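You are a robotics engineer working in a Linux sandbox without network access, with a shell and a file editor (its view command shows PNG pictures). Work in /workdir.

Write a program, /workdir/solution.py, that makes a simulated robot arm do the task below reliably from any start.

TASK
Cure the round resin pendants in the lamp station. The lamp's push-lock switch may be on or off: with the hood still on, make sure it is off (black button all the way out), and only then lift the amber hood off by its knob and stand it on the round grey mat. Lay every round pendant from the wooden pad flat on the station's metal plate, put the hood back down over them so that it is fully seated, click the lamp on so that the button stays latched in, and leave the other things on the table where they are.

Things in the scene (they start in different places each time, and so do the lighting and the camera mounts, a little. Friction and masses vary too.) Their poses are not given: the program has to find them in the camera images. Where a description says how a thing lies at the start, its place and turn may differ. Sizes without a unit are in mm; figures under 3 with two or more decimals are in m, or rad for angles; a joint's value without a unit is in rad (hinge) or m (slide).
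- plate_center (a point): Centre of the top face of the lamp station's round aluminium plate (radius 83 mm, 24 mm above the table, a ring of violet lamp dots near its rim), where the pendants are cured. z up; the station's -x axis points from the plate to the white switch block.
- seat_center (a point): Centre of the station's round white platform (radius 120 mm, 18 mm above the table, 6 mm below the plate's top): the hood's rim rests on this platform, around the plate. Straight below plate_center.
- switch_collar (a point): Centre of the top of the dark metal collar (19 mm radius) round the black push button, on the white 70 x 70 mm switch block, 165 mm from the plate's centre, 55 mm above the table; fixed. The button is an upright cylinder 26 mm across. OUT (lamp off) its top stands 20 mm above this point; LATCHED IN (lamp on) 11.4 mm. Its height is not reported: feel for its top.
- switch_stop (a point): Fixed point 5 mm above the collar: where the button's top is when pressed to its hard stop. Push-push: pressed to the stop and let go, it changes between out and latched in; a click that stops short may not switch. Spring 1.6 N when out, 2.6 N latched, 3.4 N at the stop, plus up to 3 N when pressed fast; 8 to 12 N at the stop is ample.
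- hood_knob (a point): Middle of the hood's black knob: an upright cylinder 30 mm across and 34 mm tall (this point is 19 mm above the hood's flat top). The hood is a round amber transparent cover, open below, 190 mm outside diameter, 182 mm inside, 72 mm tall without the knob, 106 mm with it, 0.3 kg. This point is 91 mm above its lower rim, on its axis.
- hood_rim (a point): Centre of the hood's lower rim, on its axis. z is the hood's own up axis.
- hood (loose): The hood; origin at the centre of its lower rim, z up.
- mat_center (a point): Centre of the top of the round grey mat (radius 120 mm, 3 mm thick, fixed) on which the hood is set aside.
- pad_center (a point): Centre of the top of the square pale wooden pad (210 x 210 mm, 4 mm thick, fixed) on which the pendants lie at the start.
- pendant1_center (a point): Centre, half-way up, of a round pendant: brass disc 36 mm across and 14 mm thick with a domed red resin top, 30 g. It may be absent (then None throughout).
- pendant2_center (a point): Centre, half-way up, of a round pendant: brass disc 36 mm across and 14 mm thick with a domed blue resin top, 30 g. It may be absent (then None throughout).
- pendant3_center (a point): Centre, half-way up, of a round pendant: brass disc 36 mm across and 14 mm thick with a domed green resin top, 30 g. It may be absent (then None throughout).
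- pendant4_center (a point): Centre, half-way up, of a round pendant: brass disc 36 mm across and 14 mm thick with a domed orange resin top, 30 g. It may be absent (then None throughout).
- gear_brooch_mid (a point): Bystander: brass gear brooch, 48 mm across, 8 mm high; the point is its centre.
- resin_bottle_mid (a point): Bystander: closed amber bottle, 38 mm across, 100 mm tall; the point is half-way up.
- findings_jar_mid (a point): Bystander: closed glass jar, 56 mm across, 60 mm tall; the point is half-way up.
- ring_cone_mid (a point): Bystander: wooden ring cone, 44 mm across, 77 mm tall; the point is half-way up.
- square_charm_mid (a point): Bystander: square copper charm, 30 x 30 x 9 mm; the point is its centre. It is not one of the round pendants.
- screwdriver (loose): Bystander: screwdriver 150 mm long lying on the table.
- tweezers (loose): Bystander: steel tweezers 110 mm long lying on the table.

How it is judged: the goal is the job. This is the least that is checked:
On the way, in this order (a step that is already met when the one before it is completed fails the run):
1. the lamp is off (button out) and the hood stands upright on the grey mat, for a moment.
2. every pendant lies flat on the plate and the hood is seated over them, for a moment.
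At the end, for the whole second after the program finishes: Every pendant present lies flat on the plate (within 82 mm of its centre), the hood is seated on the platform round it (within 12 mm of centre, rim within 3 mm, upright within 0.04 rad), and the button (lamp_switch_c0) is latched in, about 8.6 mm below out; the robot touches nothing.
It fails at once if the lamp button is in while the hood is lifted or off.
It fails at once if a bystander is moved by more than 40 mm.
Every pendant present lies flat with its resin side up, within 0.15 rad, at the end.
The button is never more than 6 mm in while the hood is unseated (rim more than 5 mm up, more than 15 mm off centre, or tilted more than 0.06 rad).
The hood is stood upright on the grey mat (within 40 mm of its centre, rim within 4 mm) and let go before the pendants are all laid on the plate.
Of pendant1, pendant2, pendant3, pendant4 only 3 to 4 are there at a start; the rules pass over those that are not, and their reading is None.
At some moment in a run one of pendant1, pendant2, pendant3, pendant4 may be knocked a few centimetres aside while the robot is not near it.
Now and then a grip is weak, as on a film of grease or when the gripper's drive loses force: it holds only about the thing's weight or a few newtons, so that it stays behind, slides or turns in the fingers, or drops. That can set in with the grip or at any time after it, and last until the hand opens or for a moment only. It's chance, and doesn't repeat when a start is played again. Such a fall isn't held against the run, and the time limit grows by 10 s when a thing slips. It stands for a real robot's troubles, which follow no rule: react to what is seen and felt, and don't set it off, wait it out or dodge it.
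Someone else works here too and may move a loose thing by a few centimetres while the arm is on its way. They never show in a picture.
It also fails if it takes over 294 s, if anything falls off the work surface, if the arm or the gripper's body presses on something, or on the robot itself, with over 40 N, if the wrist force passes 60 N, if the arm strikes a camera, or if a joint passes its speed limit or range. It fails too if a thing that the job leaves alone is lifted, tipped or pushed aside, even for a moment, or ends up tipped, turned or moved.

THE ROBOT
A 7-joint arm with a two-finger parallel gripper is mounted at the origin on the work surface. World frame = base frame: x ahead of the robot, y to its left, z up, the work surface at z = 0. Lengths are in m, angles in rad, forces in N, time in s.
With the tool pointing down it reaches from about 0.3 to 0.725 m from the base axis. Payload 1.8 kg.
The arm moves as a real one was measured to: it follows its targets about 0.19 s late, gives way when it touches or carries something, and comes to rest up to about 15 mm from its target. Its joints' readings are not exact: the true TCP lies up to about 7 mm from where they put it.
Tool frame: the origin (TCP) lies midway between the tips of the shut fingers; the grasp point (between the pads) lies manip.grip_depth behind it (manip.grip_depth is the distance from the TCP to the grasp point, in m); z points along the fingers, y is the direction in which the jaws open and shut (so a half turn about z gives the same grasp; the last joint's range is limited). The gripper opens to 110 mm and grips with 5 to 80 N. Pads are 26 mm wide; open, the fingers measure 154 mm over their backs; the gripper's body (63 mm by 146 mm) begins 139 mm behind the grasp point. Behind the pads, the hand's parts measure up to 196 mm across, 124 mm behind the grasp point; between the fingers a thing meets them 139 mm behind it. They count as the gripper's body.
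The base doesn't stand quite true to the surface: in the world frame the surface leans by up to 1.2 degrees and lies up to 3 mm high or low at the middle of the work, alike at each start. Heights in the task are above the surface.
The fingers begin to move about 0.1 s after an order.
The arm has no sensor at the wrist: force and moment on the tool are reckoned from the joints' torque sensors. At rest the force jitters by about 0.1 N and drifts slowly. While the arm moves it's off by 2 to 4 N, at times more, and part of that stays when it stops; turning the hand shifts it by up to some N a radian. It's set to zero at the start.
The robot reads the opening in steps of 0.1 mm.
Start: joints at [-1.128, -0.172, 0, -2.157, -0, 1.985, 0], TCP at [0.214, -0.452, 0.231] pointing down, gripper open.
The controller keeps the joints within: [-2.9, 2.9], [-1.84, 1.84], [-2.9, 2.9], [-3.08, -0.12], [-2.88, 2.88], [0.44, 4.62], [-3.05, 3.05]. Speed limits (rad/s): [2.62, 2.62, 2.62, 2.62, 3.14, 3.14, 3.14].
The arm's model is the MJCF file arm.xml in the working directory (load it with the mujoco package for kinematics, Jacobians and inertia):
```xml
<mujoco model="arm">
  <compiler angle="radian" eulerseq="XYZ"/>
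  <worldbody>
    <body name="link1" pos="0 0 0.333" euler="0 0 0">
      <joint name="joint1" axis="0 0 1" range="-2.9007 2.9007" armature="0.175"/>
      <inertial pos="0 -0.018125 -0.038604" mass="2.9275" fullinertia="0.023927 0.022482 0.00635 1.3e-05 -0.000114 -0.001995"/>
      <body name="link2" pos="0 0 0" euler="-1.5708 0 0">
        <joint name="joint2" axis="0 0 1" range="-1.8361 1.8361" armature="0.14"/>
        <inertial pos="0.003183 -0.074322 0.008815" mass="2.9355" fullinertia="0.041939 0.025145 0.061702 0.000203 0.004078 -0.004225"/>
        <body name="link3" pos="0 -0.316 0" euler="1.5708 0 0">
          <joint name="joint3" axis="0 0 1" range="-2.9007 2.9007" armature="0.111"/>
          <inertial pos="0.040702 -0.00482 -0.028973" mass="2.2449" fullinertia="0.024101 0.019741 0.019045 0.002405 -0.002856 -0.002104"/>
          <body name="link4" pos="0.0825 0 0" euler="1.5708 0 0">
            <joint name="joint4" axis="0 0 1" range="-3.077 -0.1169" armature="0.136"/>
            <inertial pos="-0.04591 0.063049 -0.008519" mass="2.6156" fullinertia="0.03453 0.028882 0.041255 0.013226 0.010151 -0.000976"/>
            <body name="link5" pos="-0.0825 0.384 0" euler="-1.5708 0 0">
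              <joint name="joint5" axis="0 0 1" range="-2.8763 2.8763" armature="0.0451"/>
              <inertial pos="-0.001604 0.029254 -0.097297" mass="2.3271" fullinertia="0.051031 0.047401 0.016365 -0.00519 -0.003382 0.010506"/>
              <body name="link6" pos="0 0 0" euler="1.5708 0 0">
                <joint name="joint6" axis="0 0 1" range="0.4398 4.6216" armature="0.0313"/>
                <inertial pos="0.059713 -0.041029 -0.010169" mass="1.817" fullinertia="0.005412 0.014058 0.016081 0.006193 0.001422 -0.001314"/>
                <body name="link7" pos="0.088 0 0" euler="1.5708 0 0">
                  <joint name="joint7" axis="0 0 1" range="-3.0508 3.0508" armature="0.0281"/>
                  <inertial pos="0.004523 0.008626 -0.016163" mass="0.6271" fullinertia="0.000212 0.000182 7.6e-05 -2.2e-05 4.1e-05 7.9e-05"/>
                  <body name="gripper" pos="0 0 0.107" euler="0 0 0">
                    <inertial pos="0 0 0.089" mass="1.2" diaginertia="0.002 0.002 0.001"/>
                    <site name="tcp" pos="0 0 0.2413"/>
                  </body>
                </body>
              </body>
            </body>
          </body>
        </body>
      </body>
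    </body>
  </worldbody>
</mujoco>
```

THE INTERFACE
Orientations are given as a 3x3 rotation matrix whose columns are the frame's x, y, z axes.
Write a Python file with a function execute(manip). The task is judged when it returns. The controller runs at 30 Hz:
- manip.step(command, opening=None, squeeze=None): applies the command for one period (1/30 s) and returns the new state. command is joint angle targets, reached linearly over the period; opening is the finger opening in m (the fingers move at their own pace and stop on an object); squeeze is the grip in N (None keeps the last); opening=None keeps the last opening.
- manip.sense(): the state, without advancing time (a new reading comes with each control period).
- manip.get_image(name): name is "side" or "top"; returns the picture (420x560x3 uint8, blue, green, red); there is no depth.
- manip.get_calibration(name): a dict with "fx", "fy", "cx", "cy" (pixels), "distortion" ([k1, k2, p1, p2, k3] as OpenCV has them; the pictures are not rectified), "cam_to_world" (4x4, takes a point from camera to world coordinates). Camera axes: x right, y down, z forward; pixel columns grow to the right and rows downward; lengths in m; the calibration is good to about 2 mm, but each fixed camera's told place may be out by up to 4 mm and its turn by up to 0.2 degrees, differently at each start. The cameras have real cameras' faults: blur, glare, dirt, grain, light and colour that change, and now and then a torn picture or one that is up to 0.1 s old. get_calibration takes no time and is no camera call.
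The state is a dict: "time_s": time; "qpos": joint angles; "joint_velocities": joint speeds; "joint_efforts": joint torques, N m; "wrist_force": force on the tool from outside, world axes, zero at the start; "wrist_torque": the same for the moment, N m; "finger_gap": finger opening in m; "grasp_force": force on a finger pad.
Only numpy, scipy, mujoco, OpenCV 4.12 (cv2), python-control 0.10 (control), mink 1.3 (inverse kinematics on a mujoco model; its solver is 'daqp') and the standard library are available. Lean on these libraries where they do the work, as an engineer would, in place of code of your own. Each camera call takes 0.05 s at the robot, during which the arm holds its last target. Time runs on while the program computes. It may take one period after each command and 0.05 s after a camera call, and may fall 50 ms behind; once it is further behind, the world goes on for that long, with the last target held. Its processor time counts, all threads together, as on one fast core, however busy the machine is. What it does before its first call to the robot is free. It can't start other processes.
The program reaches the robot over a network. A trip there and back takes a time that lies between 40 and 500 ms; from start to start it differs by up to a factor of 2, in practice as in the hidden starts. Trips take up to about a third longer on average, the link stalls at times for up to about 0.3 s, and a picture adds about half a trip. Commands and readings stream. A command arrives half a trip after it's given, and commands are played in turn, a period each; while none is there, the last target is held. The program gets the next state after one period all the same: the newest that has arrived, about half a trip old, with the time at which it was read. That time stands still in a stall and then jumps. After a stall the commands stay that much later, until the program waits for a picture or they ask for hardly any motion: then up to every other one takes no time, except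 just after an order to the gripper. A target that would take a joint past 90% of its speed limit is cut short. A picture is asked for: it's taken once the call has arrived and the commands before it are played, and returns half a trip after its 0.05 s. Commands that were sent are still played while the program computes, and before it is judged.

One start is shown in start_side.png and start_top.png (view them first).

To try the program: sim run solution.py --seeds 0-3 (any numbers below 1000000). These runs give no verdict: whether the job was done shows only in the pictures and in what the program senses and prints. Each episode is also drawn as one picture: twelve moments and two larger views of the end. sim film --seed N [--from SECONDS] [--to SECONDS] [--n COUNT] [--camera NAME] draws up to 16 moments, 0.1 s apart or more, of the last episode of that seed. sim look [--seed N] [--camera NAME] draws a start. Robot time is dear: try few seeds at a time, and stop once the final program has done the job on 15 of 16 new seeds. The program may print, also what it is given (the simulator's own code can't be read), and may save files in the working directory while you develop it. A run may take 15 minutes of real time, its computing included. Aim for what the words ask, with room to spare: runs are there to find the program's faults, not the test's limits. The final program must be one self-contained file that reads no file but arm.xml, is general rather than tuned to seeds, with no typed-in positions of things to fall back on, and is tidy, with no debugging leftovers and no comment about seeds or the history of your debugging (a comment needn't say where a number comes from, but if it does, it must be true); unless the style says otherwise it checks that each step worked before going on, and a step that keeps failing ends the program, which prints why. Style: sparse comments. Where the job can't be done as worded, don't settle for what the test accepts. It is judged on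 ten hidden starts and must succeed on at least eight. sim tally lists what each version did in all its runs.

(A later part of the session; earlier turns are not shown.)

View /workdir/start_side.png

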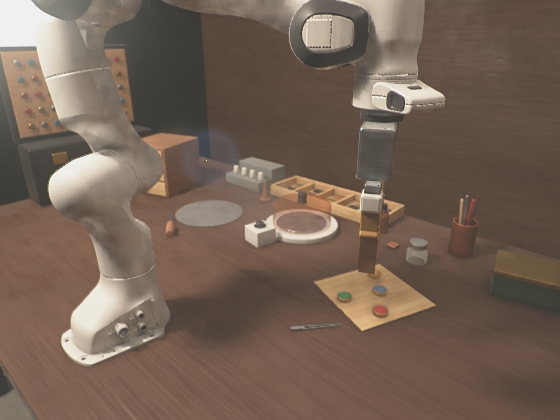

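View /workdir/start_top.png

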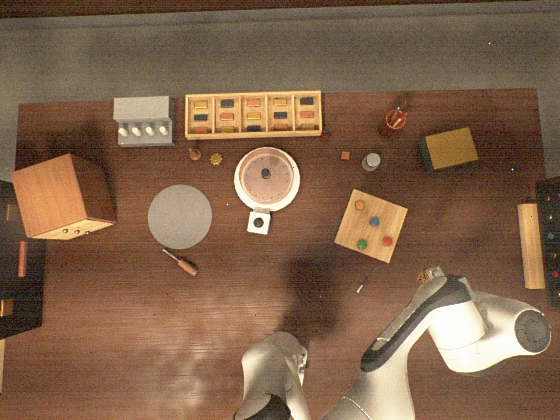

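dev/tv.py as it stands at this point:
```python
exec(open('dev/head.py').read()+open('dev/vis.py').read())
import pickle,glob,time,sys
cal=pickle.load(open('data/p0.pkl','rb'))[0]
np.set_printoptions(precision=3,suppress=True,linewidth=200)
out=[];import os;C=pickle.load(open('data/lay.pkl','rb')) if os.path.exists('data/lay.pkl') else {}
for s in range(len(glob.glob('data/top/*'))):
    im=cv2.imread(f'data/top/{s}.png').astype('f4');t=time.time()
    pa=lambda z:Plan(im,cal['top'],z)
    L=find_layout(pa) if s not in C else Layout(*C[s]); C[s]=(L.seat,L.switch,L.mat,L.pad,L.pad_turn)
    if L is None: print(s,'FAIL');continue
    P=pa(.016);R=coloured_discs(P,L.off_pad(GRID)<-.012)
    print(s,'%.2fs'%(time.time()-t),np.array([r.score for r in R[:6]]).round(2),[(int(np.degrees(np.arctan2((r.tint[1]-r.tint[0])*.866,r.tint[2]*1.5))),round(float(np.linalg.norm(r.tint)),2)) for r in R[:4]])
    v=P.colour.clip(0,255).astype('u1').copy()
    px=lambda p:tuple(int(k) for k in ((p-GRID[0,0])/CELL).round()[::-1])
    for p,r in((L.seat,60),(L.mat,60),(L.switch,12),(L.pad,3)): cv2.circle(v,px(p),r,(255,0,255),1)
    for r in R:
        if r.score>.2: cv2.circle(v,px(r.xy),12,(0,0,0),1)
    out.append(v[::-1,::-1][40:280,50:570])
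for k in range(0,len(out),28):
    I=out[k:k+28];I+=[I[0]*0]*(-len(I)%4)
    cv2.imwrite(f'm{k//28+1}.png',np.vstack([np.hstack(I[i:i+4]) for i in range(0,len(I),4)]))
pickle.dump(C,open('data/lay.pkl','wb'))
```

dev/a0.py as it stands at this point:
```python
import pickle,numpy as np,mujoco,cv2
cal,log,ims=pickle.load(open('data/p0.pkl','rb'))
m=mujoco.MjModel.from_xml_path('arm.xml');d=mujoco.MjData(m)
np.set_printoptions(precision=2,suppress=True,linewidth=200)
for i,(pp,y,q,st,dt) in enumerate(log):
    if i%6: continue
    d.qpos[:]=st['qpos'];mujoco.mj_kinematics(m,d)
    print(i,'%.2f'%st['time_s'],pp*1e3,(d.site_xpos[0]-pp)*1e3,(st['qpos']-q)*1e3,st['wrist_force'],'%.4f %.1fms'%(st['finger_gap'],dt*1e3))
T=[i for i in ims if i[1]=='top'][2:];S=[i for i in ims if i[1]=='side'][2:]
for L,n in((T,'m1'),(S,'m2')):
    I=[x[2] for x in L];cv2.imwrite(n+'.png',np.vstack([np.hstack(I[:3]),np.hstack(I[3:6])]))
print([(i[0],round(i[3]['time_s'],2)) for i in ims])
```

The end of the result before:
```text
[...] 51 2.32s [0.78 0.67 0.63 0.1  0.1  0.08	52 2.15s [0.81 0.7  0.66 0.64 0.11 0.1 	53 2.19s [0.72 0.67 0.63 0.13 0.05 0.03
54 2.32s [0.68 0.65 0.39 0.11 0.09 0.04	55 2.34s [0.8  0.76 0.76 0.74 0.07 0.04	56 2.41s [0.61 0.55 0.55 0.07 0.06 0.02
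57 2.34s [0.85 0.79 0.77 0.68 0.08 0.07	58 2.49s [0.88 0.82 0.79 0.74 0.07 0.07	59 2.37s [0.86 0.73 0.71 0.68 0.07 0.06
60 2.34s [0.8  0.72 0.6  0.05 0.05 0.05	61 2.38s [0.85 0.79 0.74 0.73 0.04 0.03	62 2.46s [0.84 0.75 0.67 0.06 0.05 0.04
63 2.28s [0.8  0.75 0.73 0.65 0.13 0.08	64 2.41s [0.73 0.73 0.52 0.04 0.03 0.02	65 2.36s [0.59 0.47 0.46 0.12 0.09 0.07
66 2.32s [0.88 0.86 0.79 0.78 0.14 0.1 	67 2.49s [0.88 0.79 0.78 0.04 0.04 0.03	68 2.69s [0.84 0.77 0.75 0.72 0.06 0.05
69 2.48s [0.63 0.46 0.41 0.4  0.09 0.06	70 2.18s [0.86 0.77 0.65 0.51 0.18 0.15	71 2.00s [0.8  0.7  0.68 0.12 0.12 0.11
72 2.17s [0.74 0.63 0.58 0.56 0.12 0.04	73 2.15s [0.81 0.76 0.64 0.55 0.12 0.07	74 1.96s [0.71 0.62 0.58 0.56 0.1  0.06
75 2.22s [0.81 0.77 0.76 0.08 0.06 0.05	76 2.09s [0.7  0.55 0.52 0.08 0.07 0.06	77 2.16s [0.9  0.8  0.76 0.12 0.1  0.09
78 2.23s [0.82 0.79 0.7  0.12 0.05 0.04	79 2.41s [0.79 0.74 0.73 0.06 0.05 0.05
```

```bash
cd /workdir; cat > dev/tv2.py <<'E'
exec(open('dev/head.py').read()+open('dev/vis.py').read())
import pickle,glob,time,sys
cal=pickle.load(open('data/p0.pkl','rb'))[0];C=pickle.load(open('data/lay.pkl','rb'))
out=[]
for s in (12,16,22,30,48,54,69,37,17,18,11,2):
    im=cv2.imread(f'data/top/{s}.png').astype('f4');L=Layout(*C[s])
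    P=Plan(im,cal['top'],.016);R=coloured_discs(P,L.off_pad(GRID)<-.012)
    i,j=((L.pad-GRID[0,0])/CELL).astype(int)
    v=cv2.resize(P.colour[i-60:i+60,j-60:j+60],None,fx=4,fy=4,interpolation=cv2.INTER_CUBIC).clip(0,255).astype('u1')
    for r in R:
        p=((r.xy-GRID[i-60,j-60])/CELL*4+1.5).round().astype(int)[::-1]
        if r.score>.15: cv2.circle(v,tuple(p.tolist()),44,(255,0,255),1);cv2.putText(v,'%.2f'%r.score,tuple((p+30).tolist()),0,.6,(0,0,0))
    out.append(v)
cv2.imwrite('m1.png',np.vstack([np.hstack(out[i:i+4]) for i in range(0,12,4)]))
E
python3 dev/tv2.py
```

View /workdir/m1.png

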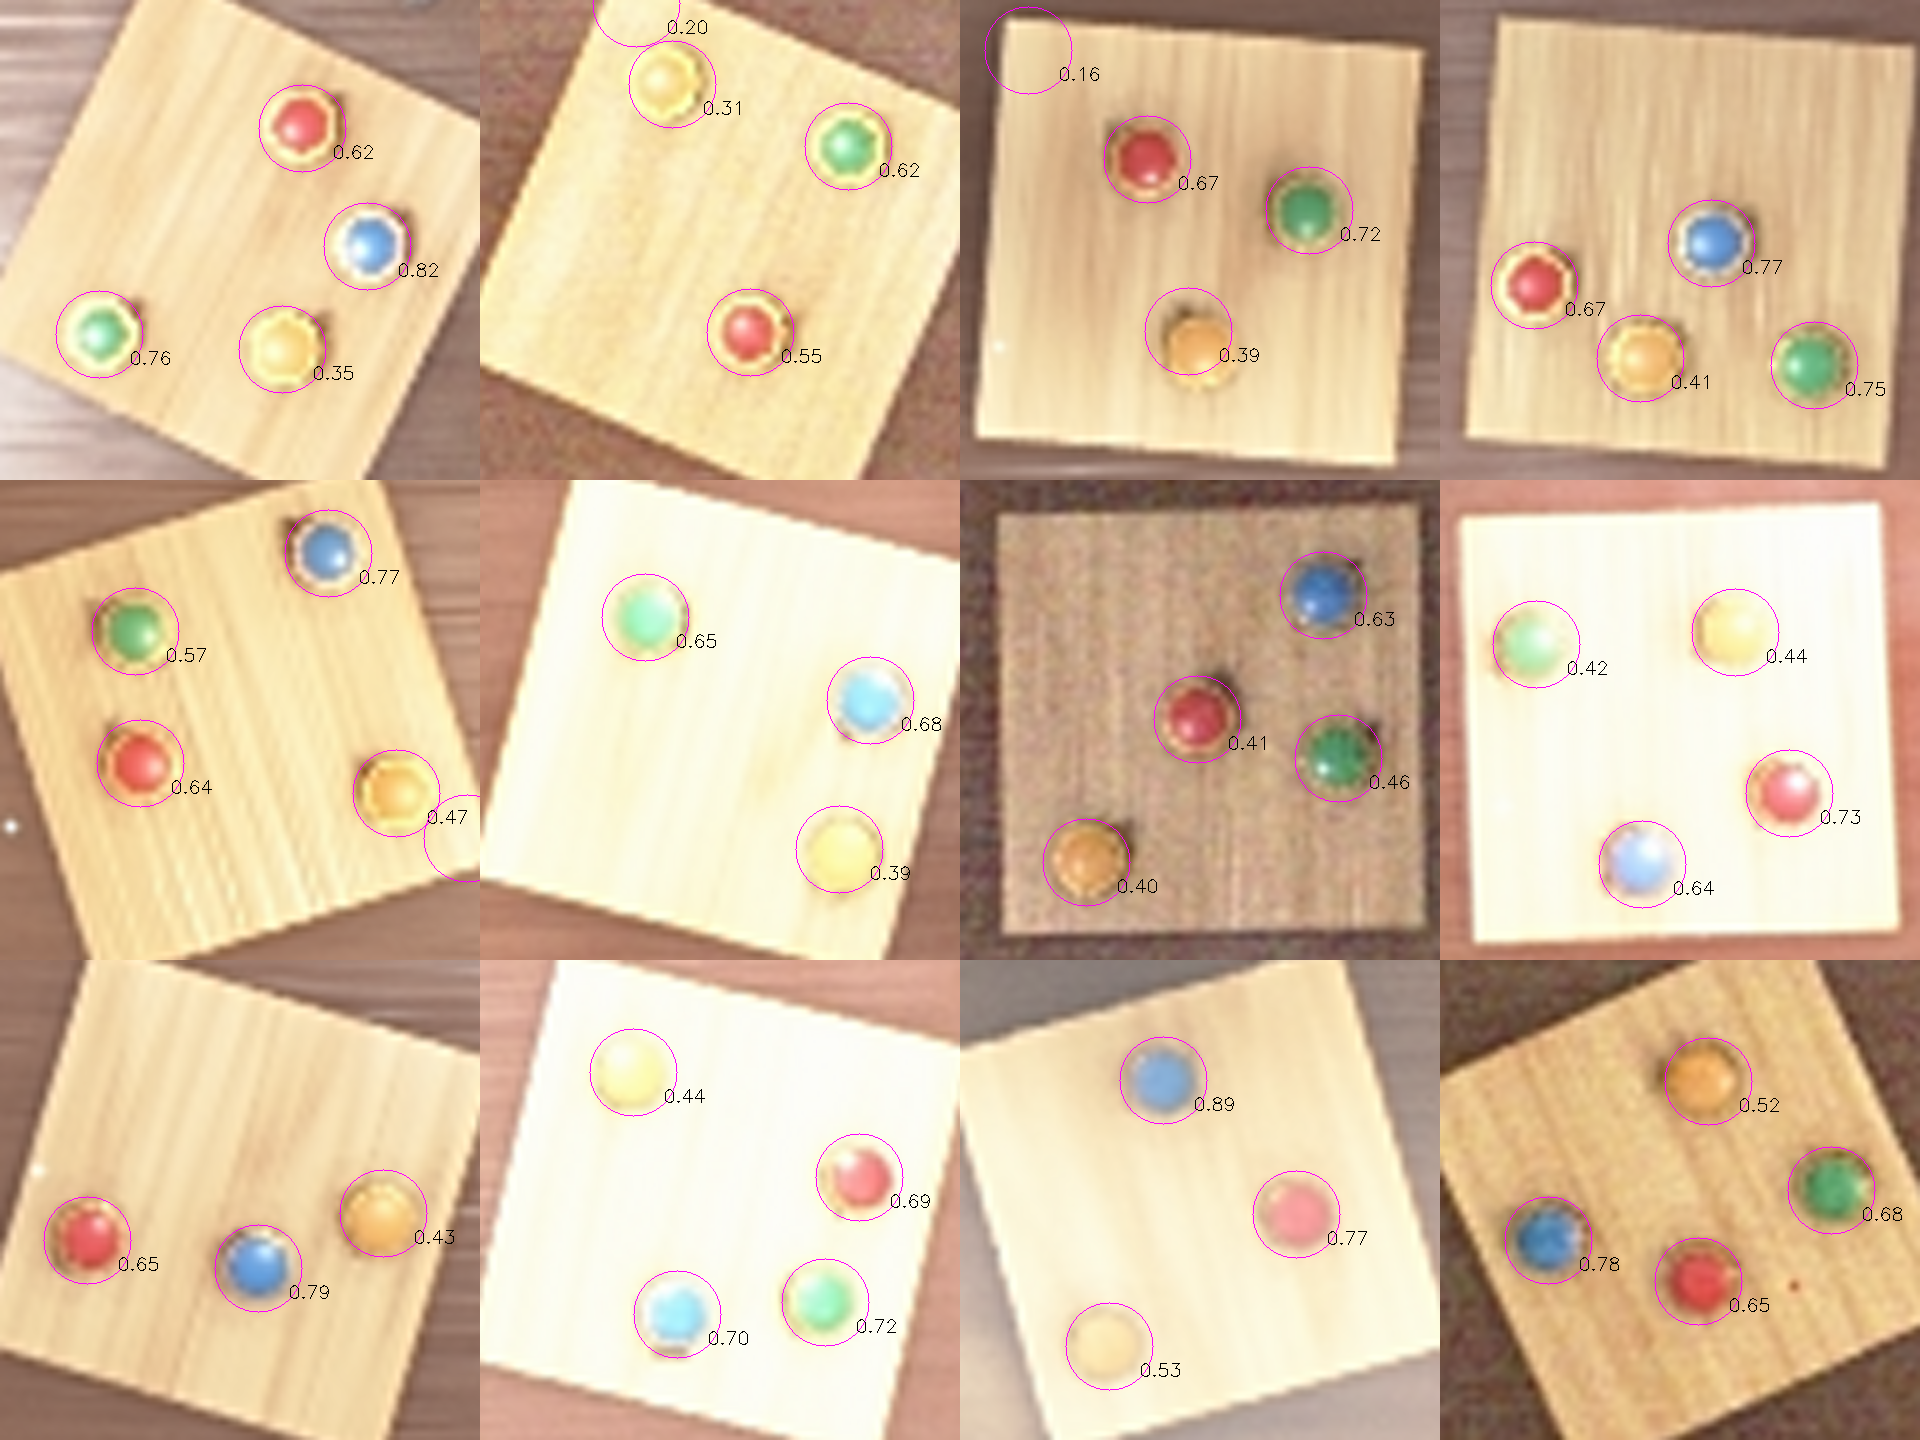

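```bash
cd /workdir; cat > dev/arm.py <<'E'

# ---------------------------------------------------------------- motion

DT = 1 / 30
# The servo's springs and dampers (per joint and at the flange) and the joints' dry friction, fitted to recorded moves.
JOINT_SPRING = np.diag([40.0, 30, 50, 25, 35, 25, 10])
FLANGE_SPRING = np.diag([270.0] * 3 + [12] * 3)
JOINT_DAMPER = np.diag([8.5, 8, 9, 6.5, 5, 2.5, 1])
FLANGE_DAMPER = np.diag([22.0] * 3 + [2] * 3)
FRICTION = np.array([0.45, 0.7, 0.4, 0.6, 0.7, 0.65, 0.28])
MAX_FORCE = 25.0


class Arm:
    """Moves the downward-pointing tool to poses (x, y, z, yaw), making up for the servo's lag and friction."""

    def __init__(self, manip):
        self.manip = manip
        self.model = mujoco.MjModel.from_xml_path("arm.xml")
        self.measured = mujoco.MjData(self.model)
        self.ik = mink.Configuration(self.model)
        self.tool_task = mink.FrameTask("tcp", "site", position_cost=1.0, orientation_cost=0.3)
        self.elbow_task = mink.PostureTask(self.model, cost=[0, 0, 0.1, 0, 0, 0, 0])
        self.elbow_task.set_target(np.zeros(7))
        self.limits = [mink.ConfigurationLimit(self.model, min_distance_from_limits=0.08)]
        self.forces = deque(maxlen=30)
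        self.read(manip.sense())
        self.ik.update(self.state["qpos"])
        self.target = self.pose.copy()
        self.solve(self.target)
        self.planned = deque([self.ik.q] * 40, maxlen=40)
        self.lag = 6
        self.sliding = np.zeros(7)
        self.trim = np.zeros(7)
        self.load = 0.0
        self.opening, self.squeeze = None, None

    def read(self, state):
        self.state, self.gap, self.time = state, state["finger_gap"], state["time_s"]
        self.forces.append(np.array(state["wrist_force"]))
        self.measured.qpos[:] = state["qpos"]
        mujoco.mj_kinematics(self.model, self.measured)
        self.pose = np.array([*self.measured.site_xpos[0], bearing(self.measured.site_xmat[0, ::3])])
        base = state["qpos"][0] - state["qpos"][6]
        self.pose[3] = base + (self.pose[3] - base + np.pi) % (2 * np.pi) - np.pi

    def solve(self, pose):
        rotation = mink.SO3.from_rpy_radians(np.pi, 0, pose[3])
        self.tool_task.set_target(mink.SE3.from_rotation_and_translation(rotation, pose[:3].copy()))
        for _ in range(2):
            step = mink.solve_ik(self.ik, [self.tool_task, self.elbow_task], 1.0, "daqp", 1e-8, limits=self.limits)
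            self.ik.integrate_inplace(step, 1.0)

    def tick(self, pose=None, correct="xyz"):
        """One period. correct says where tracking errors are worked off: "xyz", "xy" or nowhere."""
        if pose is not None:
            self.target = np.array(pose, float)
        self.solve(self.target)
        self.planned.append(self.ik.q)
        path = np.array(self.planned)
        speed, acceleration = (path[-1] - path[-2]) / DT, (path[-1] - path[-2] - path[-3] + path[-4]) / (2 * DT * DT)

        data, flange, tool, inertia = self.ik.data, np.zeros((6, 7)), np.zeros((6, 7)), np.zeros((7, 7))
        mujoco.mj_forward(self.model, data)
        mujoco.mj_jacBody(self.model, data, flange[:3], flange[3:], self.model.body("gripper").id)
        mujoco.mj_jacSite(self.model, data, tool[:3], tool[3:], 0)
        mujoco.mj_fullM(self.model, inertia, data.qM)
        spring = JOINT_SPRING + flange.T @ FLANGE_SPRING @ flange
        damper = JOINT_DAMPER + flange.T @ FLANGE_DAMPER @ flange

        error = path[-1 - self.lag] - self.state["qpos"]
        if correct == "xy":
            error -= np.linalg.solve(np.vstack([tool, np.eye(7)[2]]), np.eye(7)[2]) * (tool[2] @ error)
        slow = np.abs(np.diff(path[-self.lag - 4:], axis=0)).max() < 0.15 * DT
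        if not (correct and slow):
            error[:] = 0
        moving = np.abs(speed) > 0.002
        self.sliding += np.where(moving, np.clip(speed / 0.02, -1, 1) * 8 * DT,
                                 np.clip(np.sign(error) * np.maximum(np.abs(error) - 0.001, 0) / 0.004, -1, 1) * 0.7 / self.lag)
        self.sliding = np.clip(self.sliding, -1, 1)
        self.trim = np.clip(self.trim + spring @ error * 0.45 / (self.lag + 6), -1.5, 1.5)

        torque = damper @ speed + inertia @ acceleration + FRICTION * self.sliding + self.trim + tool[2] * self.load
        command = path[-1] + np.linalg.solve(spring, torque)
        self.read(self.manip.step(command, self.opening, self.squeeze))

    def hold(self, seconds, correct="xyz"):
        for _ in range(round(seconds / DT)):
            self.tick(correct=correct)

    def force(self, last=3):
        return np.mean(list(self.forces)[-last:], 0)

    def move(self, *poses, speed=0.35, watch=None):
        """Pass through the poses with rounded corners. Stops early, returning False, once watch() is true."""
        corners = np.array([self.target, *poses], float)
        legs = np.diff(corners, axis=0)
        times = np.maximum(np.maximum(dist(legs[:, :3], 0) / speed, np.abs(legs[:, 3]) / 1.4), 0.15)
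        times = np.r_[0, np.cumsum(times)]
        clock = np.arange(-0.4, times[-1] + 0.4, DT)
        path = np.stack([np.interp(clock, times, column) for column in corners.T], 1)
        for width in (11, 7):
            path = ndimage.uniform_filter1d(path, width, axis=0, mode="nearest")
        before = self.force()
        for i, pose in enumerate(path[4:-2]):
            self.tick(pose)
            if dist(self.force(), before) > MAX_FORCE:
                self.move_back()
                raise Failure("the arm ran into something")
        self.target = corners[-1]
        return True

    def settle(self, tolerance=0.0012, timeout=2.0):
        self.hold(self.lag * DT)
        good = 0
        for _ in range(round(timeout / DT)):
            self.tick()
            good = good + 1 if dist(self.pose[:3], self.target[:3]) < tolerance else 0
            if good == 3:
                break

    def touch(self, lowest, force=3.0, speed=0.02):
        """Go straight down until the wrist feels force. Returns the height there, or None if nothing was met."""
        free = deque([self.force(10)[2]] * 20, maxlen=40)
        pose, overrun, rate = self.target.copy(), 0, 0.0
        while overrun < self.lag + 3:
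            rate = min(rate + speed / 6, speed)
            pose[2] = max(pose[2] - rate * DT, lowest)
            overrun += pose[2] == lowest
            self.tick(pose, correct="xy")
            free.append(self.forces[-1][2])
            if self.force()[2] - np.median(free) > force:
                return self.pose[2]
        return None
E
cat > dev/fake.py <<'E'
import mujoco,numpy as np
class Fake:
    def __init__(s,rng,delay,floor=-1):
        s.m=m=mujoco.MjModel.from_xml_path('arm.xml');m.opt.gravity[:]=0;m.opt.timestep=1/600;s.d=mujoco.MjData(m)
        m.dof_frictionloss[:]=np.array([.5,.8,.45,.7,.85,.75,.35])*rng.uniform(.75,1.25,7)
        m.dof_solimp[:,:2]=.9999;m.dof_solref[:,0]=.004
        s.d.qpos[:]=[-1.128,-.172,0,-2.157,0,1.985,0];s.q=[s.d.qpos.copy()]*(delay+1);s.prev=s.q[0]
        s.bias=rng.normal(0,.2,7)*[1,1,1,1,.5,.5,.2];s.k=rng.uniform(.85,1.2);s.rng=rng;s.floor=floor;s.F=0;s.log=[]
        mujoco.mj_forward(m,s.d)
    def sense(s): return dict(time_s=s.d.time,qpos=s.d.qpos.copy(),finger_gap=.1,wrist_force=np.array([0,0,s.F])+s.rng.normal(0,.4,3))
    def step(s,c,o=None,q=None):
        s.q.append(c);c=s.q.pop(0);m,d=s.m,s.d;J=np.zeros((6,7));Jt=np.zeros((3,7));F=0
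        for i in range(20):
            mujoco.mj_jacBody(m,d,J[:3],J[3:],m.body('gripper').id);mujoco.mj_jacSite(m,d,Jt,None,0)
            K=np.diag([40,30,50,25,35,25,10.])+J.T@np.diag([270*s.k]*3+[12]*3)@J
            D=np.diag([8.5,8,9,6.5,5,2.5,1])+J.T@np.diag([22.]*3+[2]*3)@J
            f=max(0,(s.floor-d.site_xpos[0,2])*2e4-100*(Jt[2]@d.qvel)) if d.site_xpos[0,2]<s.floor else 0;F+=f/20
            d.qfrc_applied[:]=K@(s.prev+(c-s.prev)*(i+1)/20-d.qpos)-s.k*D@d.qvel+s.bias*min(1,d.time)+Jt[2]*f
            mujoco.mj_step(m,d)
        s.prev=c;s.F=F;s.log.append(np.r_[d.site_xpos[0],F,abs(d.qvel).max()]);return s.sense()
E
cat > dev/ta.py <<'E'
exec(open('dev/head.py').read()+open('dev/arm.py').read()+open('dev/fake.py').read())
import matplotlib; matplotlib.use('Agg'); import matplotlib.pyplot as plt
np.set_printoptions(precision=1,suppress=True,linewidth=200)
fig,ax=plt.subplots(6,1,figsize=(16,14))
for k,(dl,lag) in enumerate([(2,4),(3,6),(4,5),(6,7),(8,7),(14,15)]):
    f=Fake(np.random.default_rng(k),dl,.02);a=Arm(f);a.lag=lag;T=[];t0=a.tick
    def tk(*x,**y): t0(*x,**y);T.append(a.target.copy())
    a.tick=tk;o=[]
    for p in([.4,0,.1,.3],[.4,0,.1,1.8],[.5,.35,.05,.4],[.6,0,.05,-1],[.45,-.4,.045,0]):
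        a.move(p);t=a.time;a.settle();o.append('%.1fs %.1f'%(a.time-t,dist(a.pose[:3],p[:3])*1e3))
        if p[2]<.06:
            z=a.touch(0);o.append('touch %s'%((a.pose-a.target)[:3]*1e3))
            a.move([*p[:2],z+.002,p[3]]);t=a.time;a.settle();o.append('%.1fs %s'%(a.time-t,(a.pose-a.target)[:3]*1e3));a.move(p)
    L=np.array(f.log);print(dl,lag,o,'F',L[:,3].max().round(1),'v',L[:,4].max().round(2),a.time)
    T=np.array(T);ax[k].plot((L[dl+2:,:3]-T[:-dl-2,:3])*1e3);ax[k].set_ylim(-12,12);ax[k].grid()
plt.tight_layout();plt.savefig('m1.png',dpi=80)
E
python3 dev/ta.py
```

View /workdir/m1.png

```text
Traceback (most recent call last):
  File "/workdir/dev/ta.py", line 10, in <module>
    a.move(p);t=a.time;a.settle();o.append('%.1fs %.1f'%(a.time-t,dist(a.pose[:3],p[:3])*1e3))
    ~~~~~~^^^
  File "<string>", line 152, in move
  File "/workdir/dev/ta.py", line 7, in tk
    def tk(*x,**y): t0(*x,**y);T.append(a.target.copy())
                    ~~^^^^^^^^
  File "<string>", line 113, in tick
TypeError: mj_fullM(): incompatible function arguments. The following argument types are supported:
    1. (m: mujoco._structs.MjModel, d: mujoco._structs.MjData, dst: typing.Annotated[numpy.typing.NDArray[numpy.float64], "[m, n]", "flags.writeable", "flags.c_contiguous"]) -> None

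Invoked with: <mujoco._structs.MjModel object at 0x7f2daa0d65b0>, array([[0., 0., 0., 0., 0., 0., 0.],
       [0., 0., 0., 0., 0., 0., 0.],
       [0., 0., 0., 0., 0., 0., 0.],
       [0., 0., 0., 0., 0., 0., 0.],
       [0., 0., 0., 0., 0., 0., 0.],
       [0., 0., 0., 0., 0., 0., 0.],
       [0., 0., 0., 0., 0., 0., 0.]]), array([ 1.5,  2.3, -0. ,  1.6, -0. ,  1.3,  1.4, -0. , -1.1, -0. ,  0.1,  0. ,  0.1, -0. ,  0.1,  0.1,  0. ,  0.2, -0. , -0.1, -0. ,  0. ,  0. ,  0. , -0. , -0. , -0. , -0. ])
```

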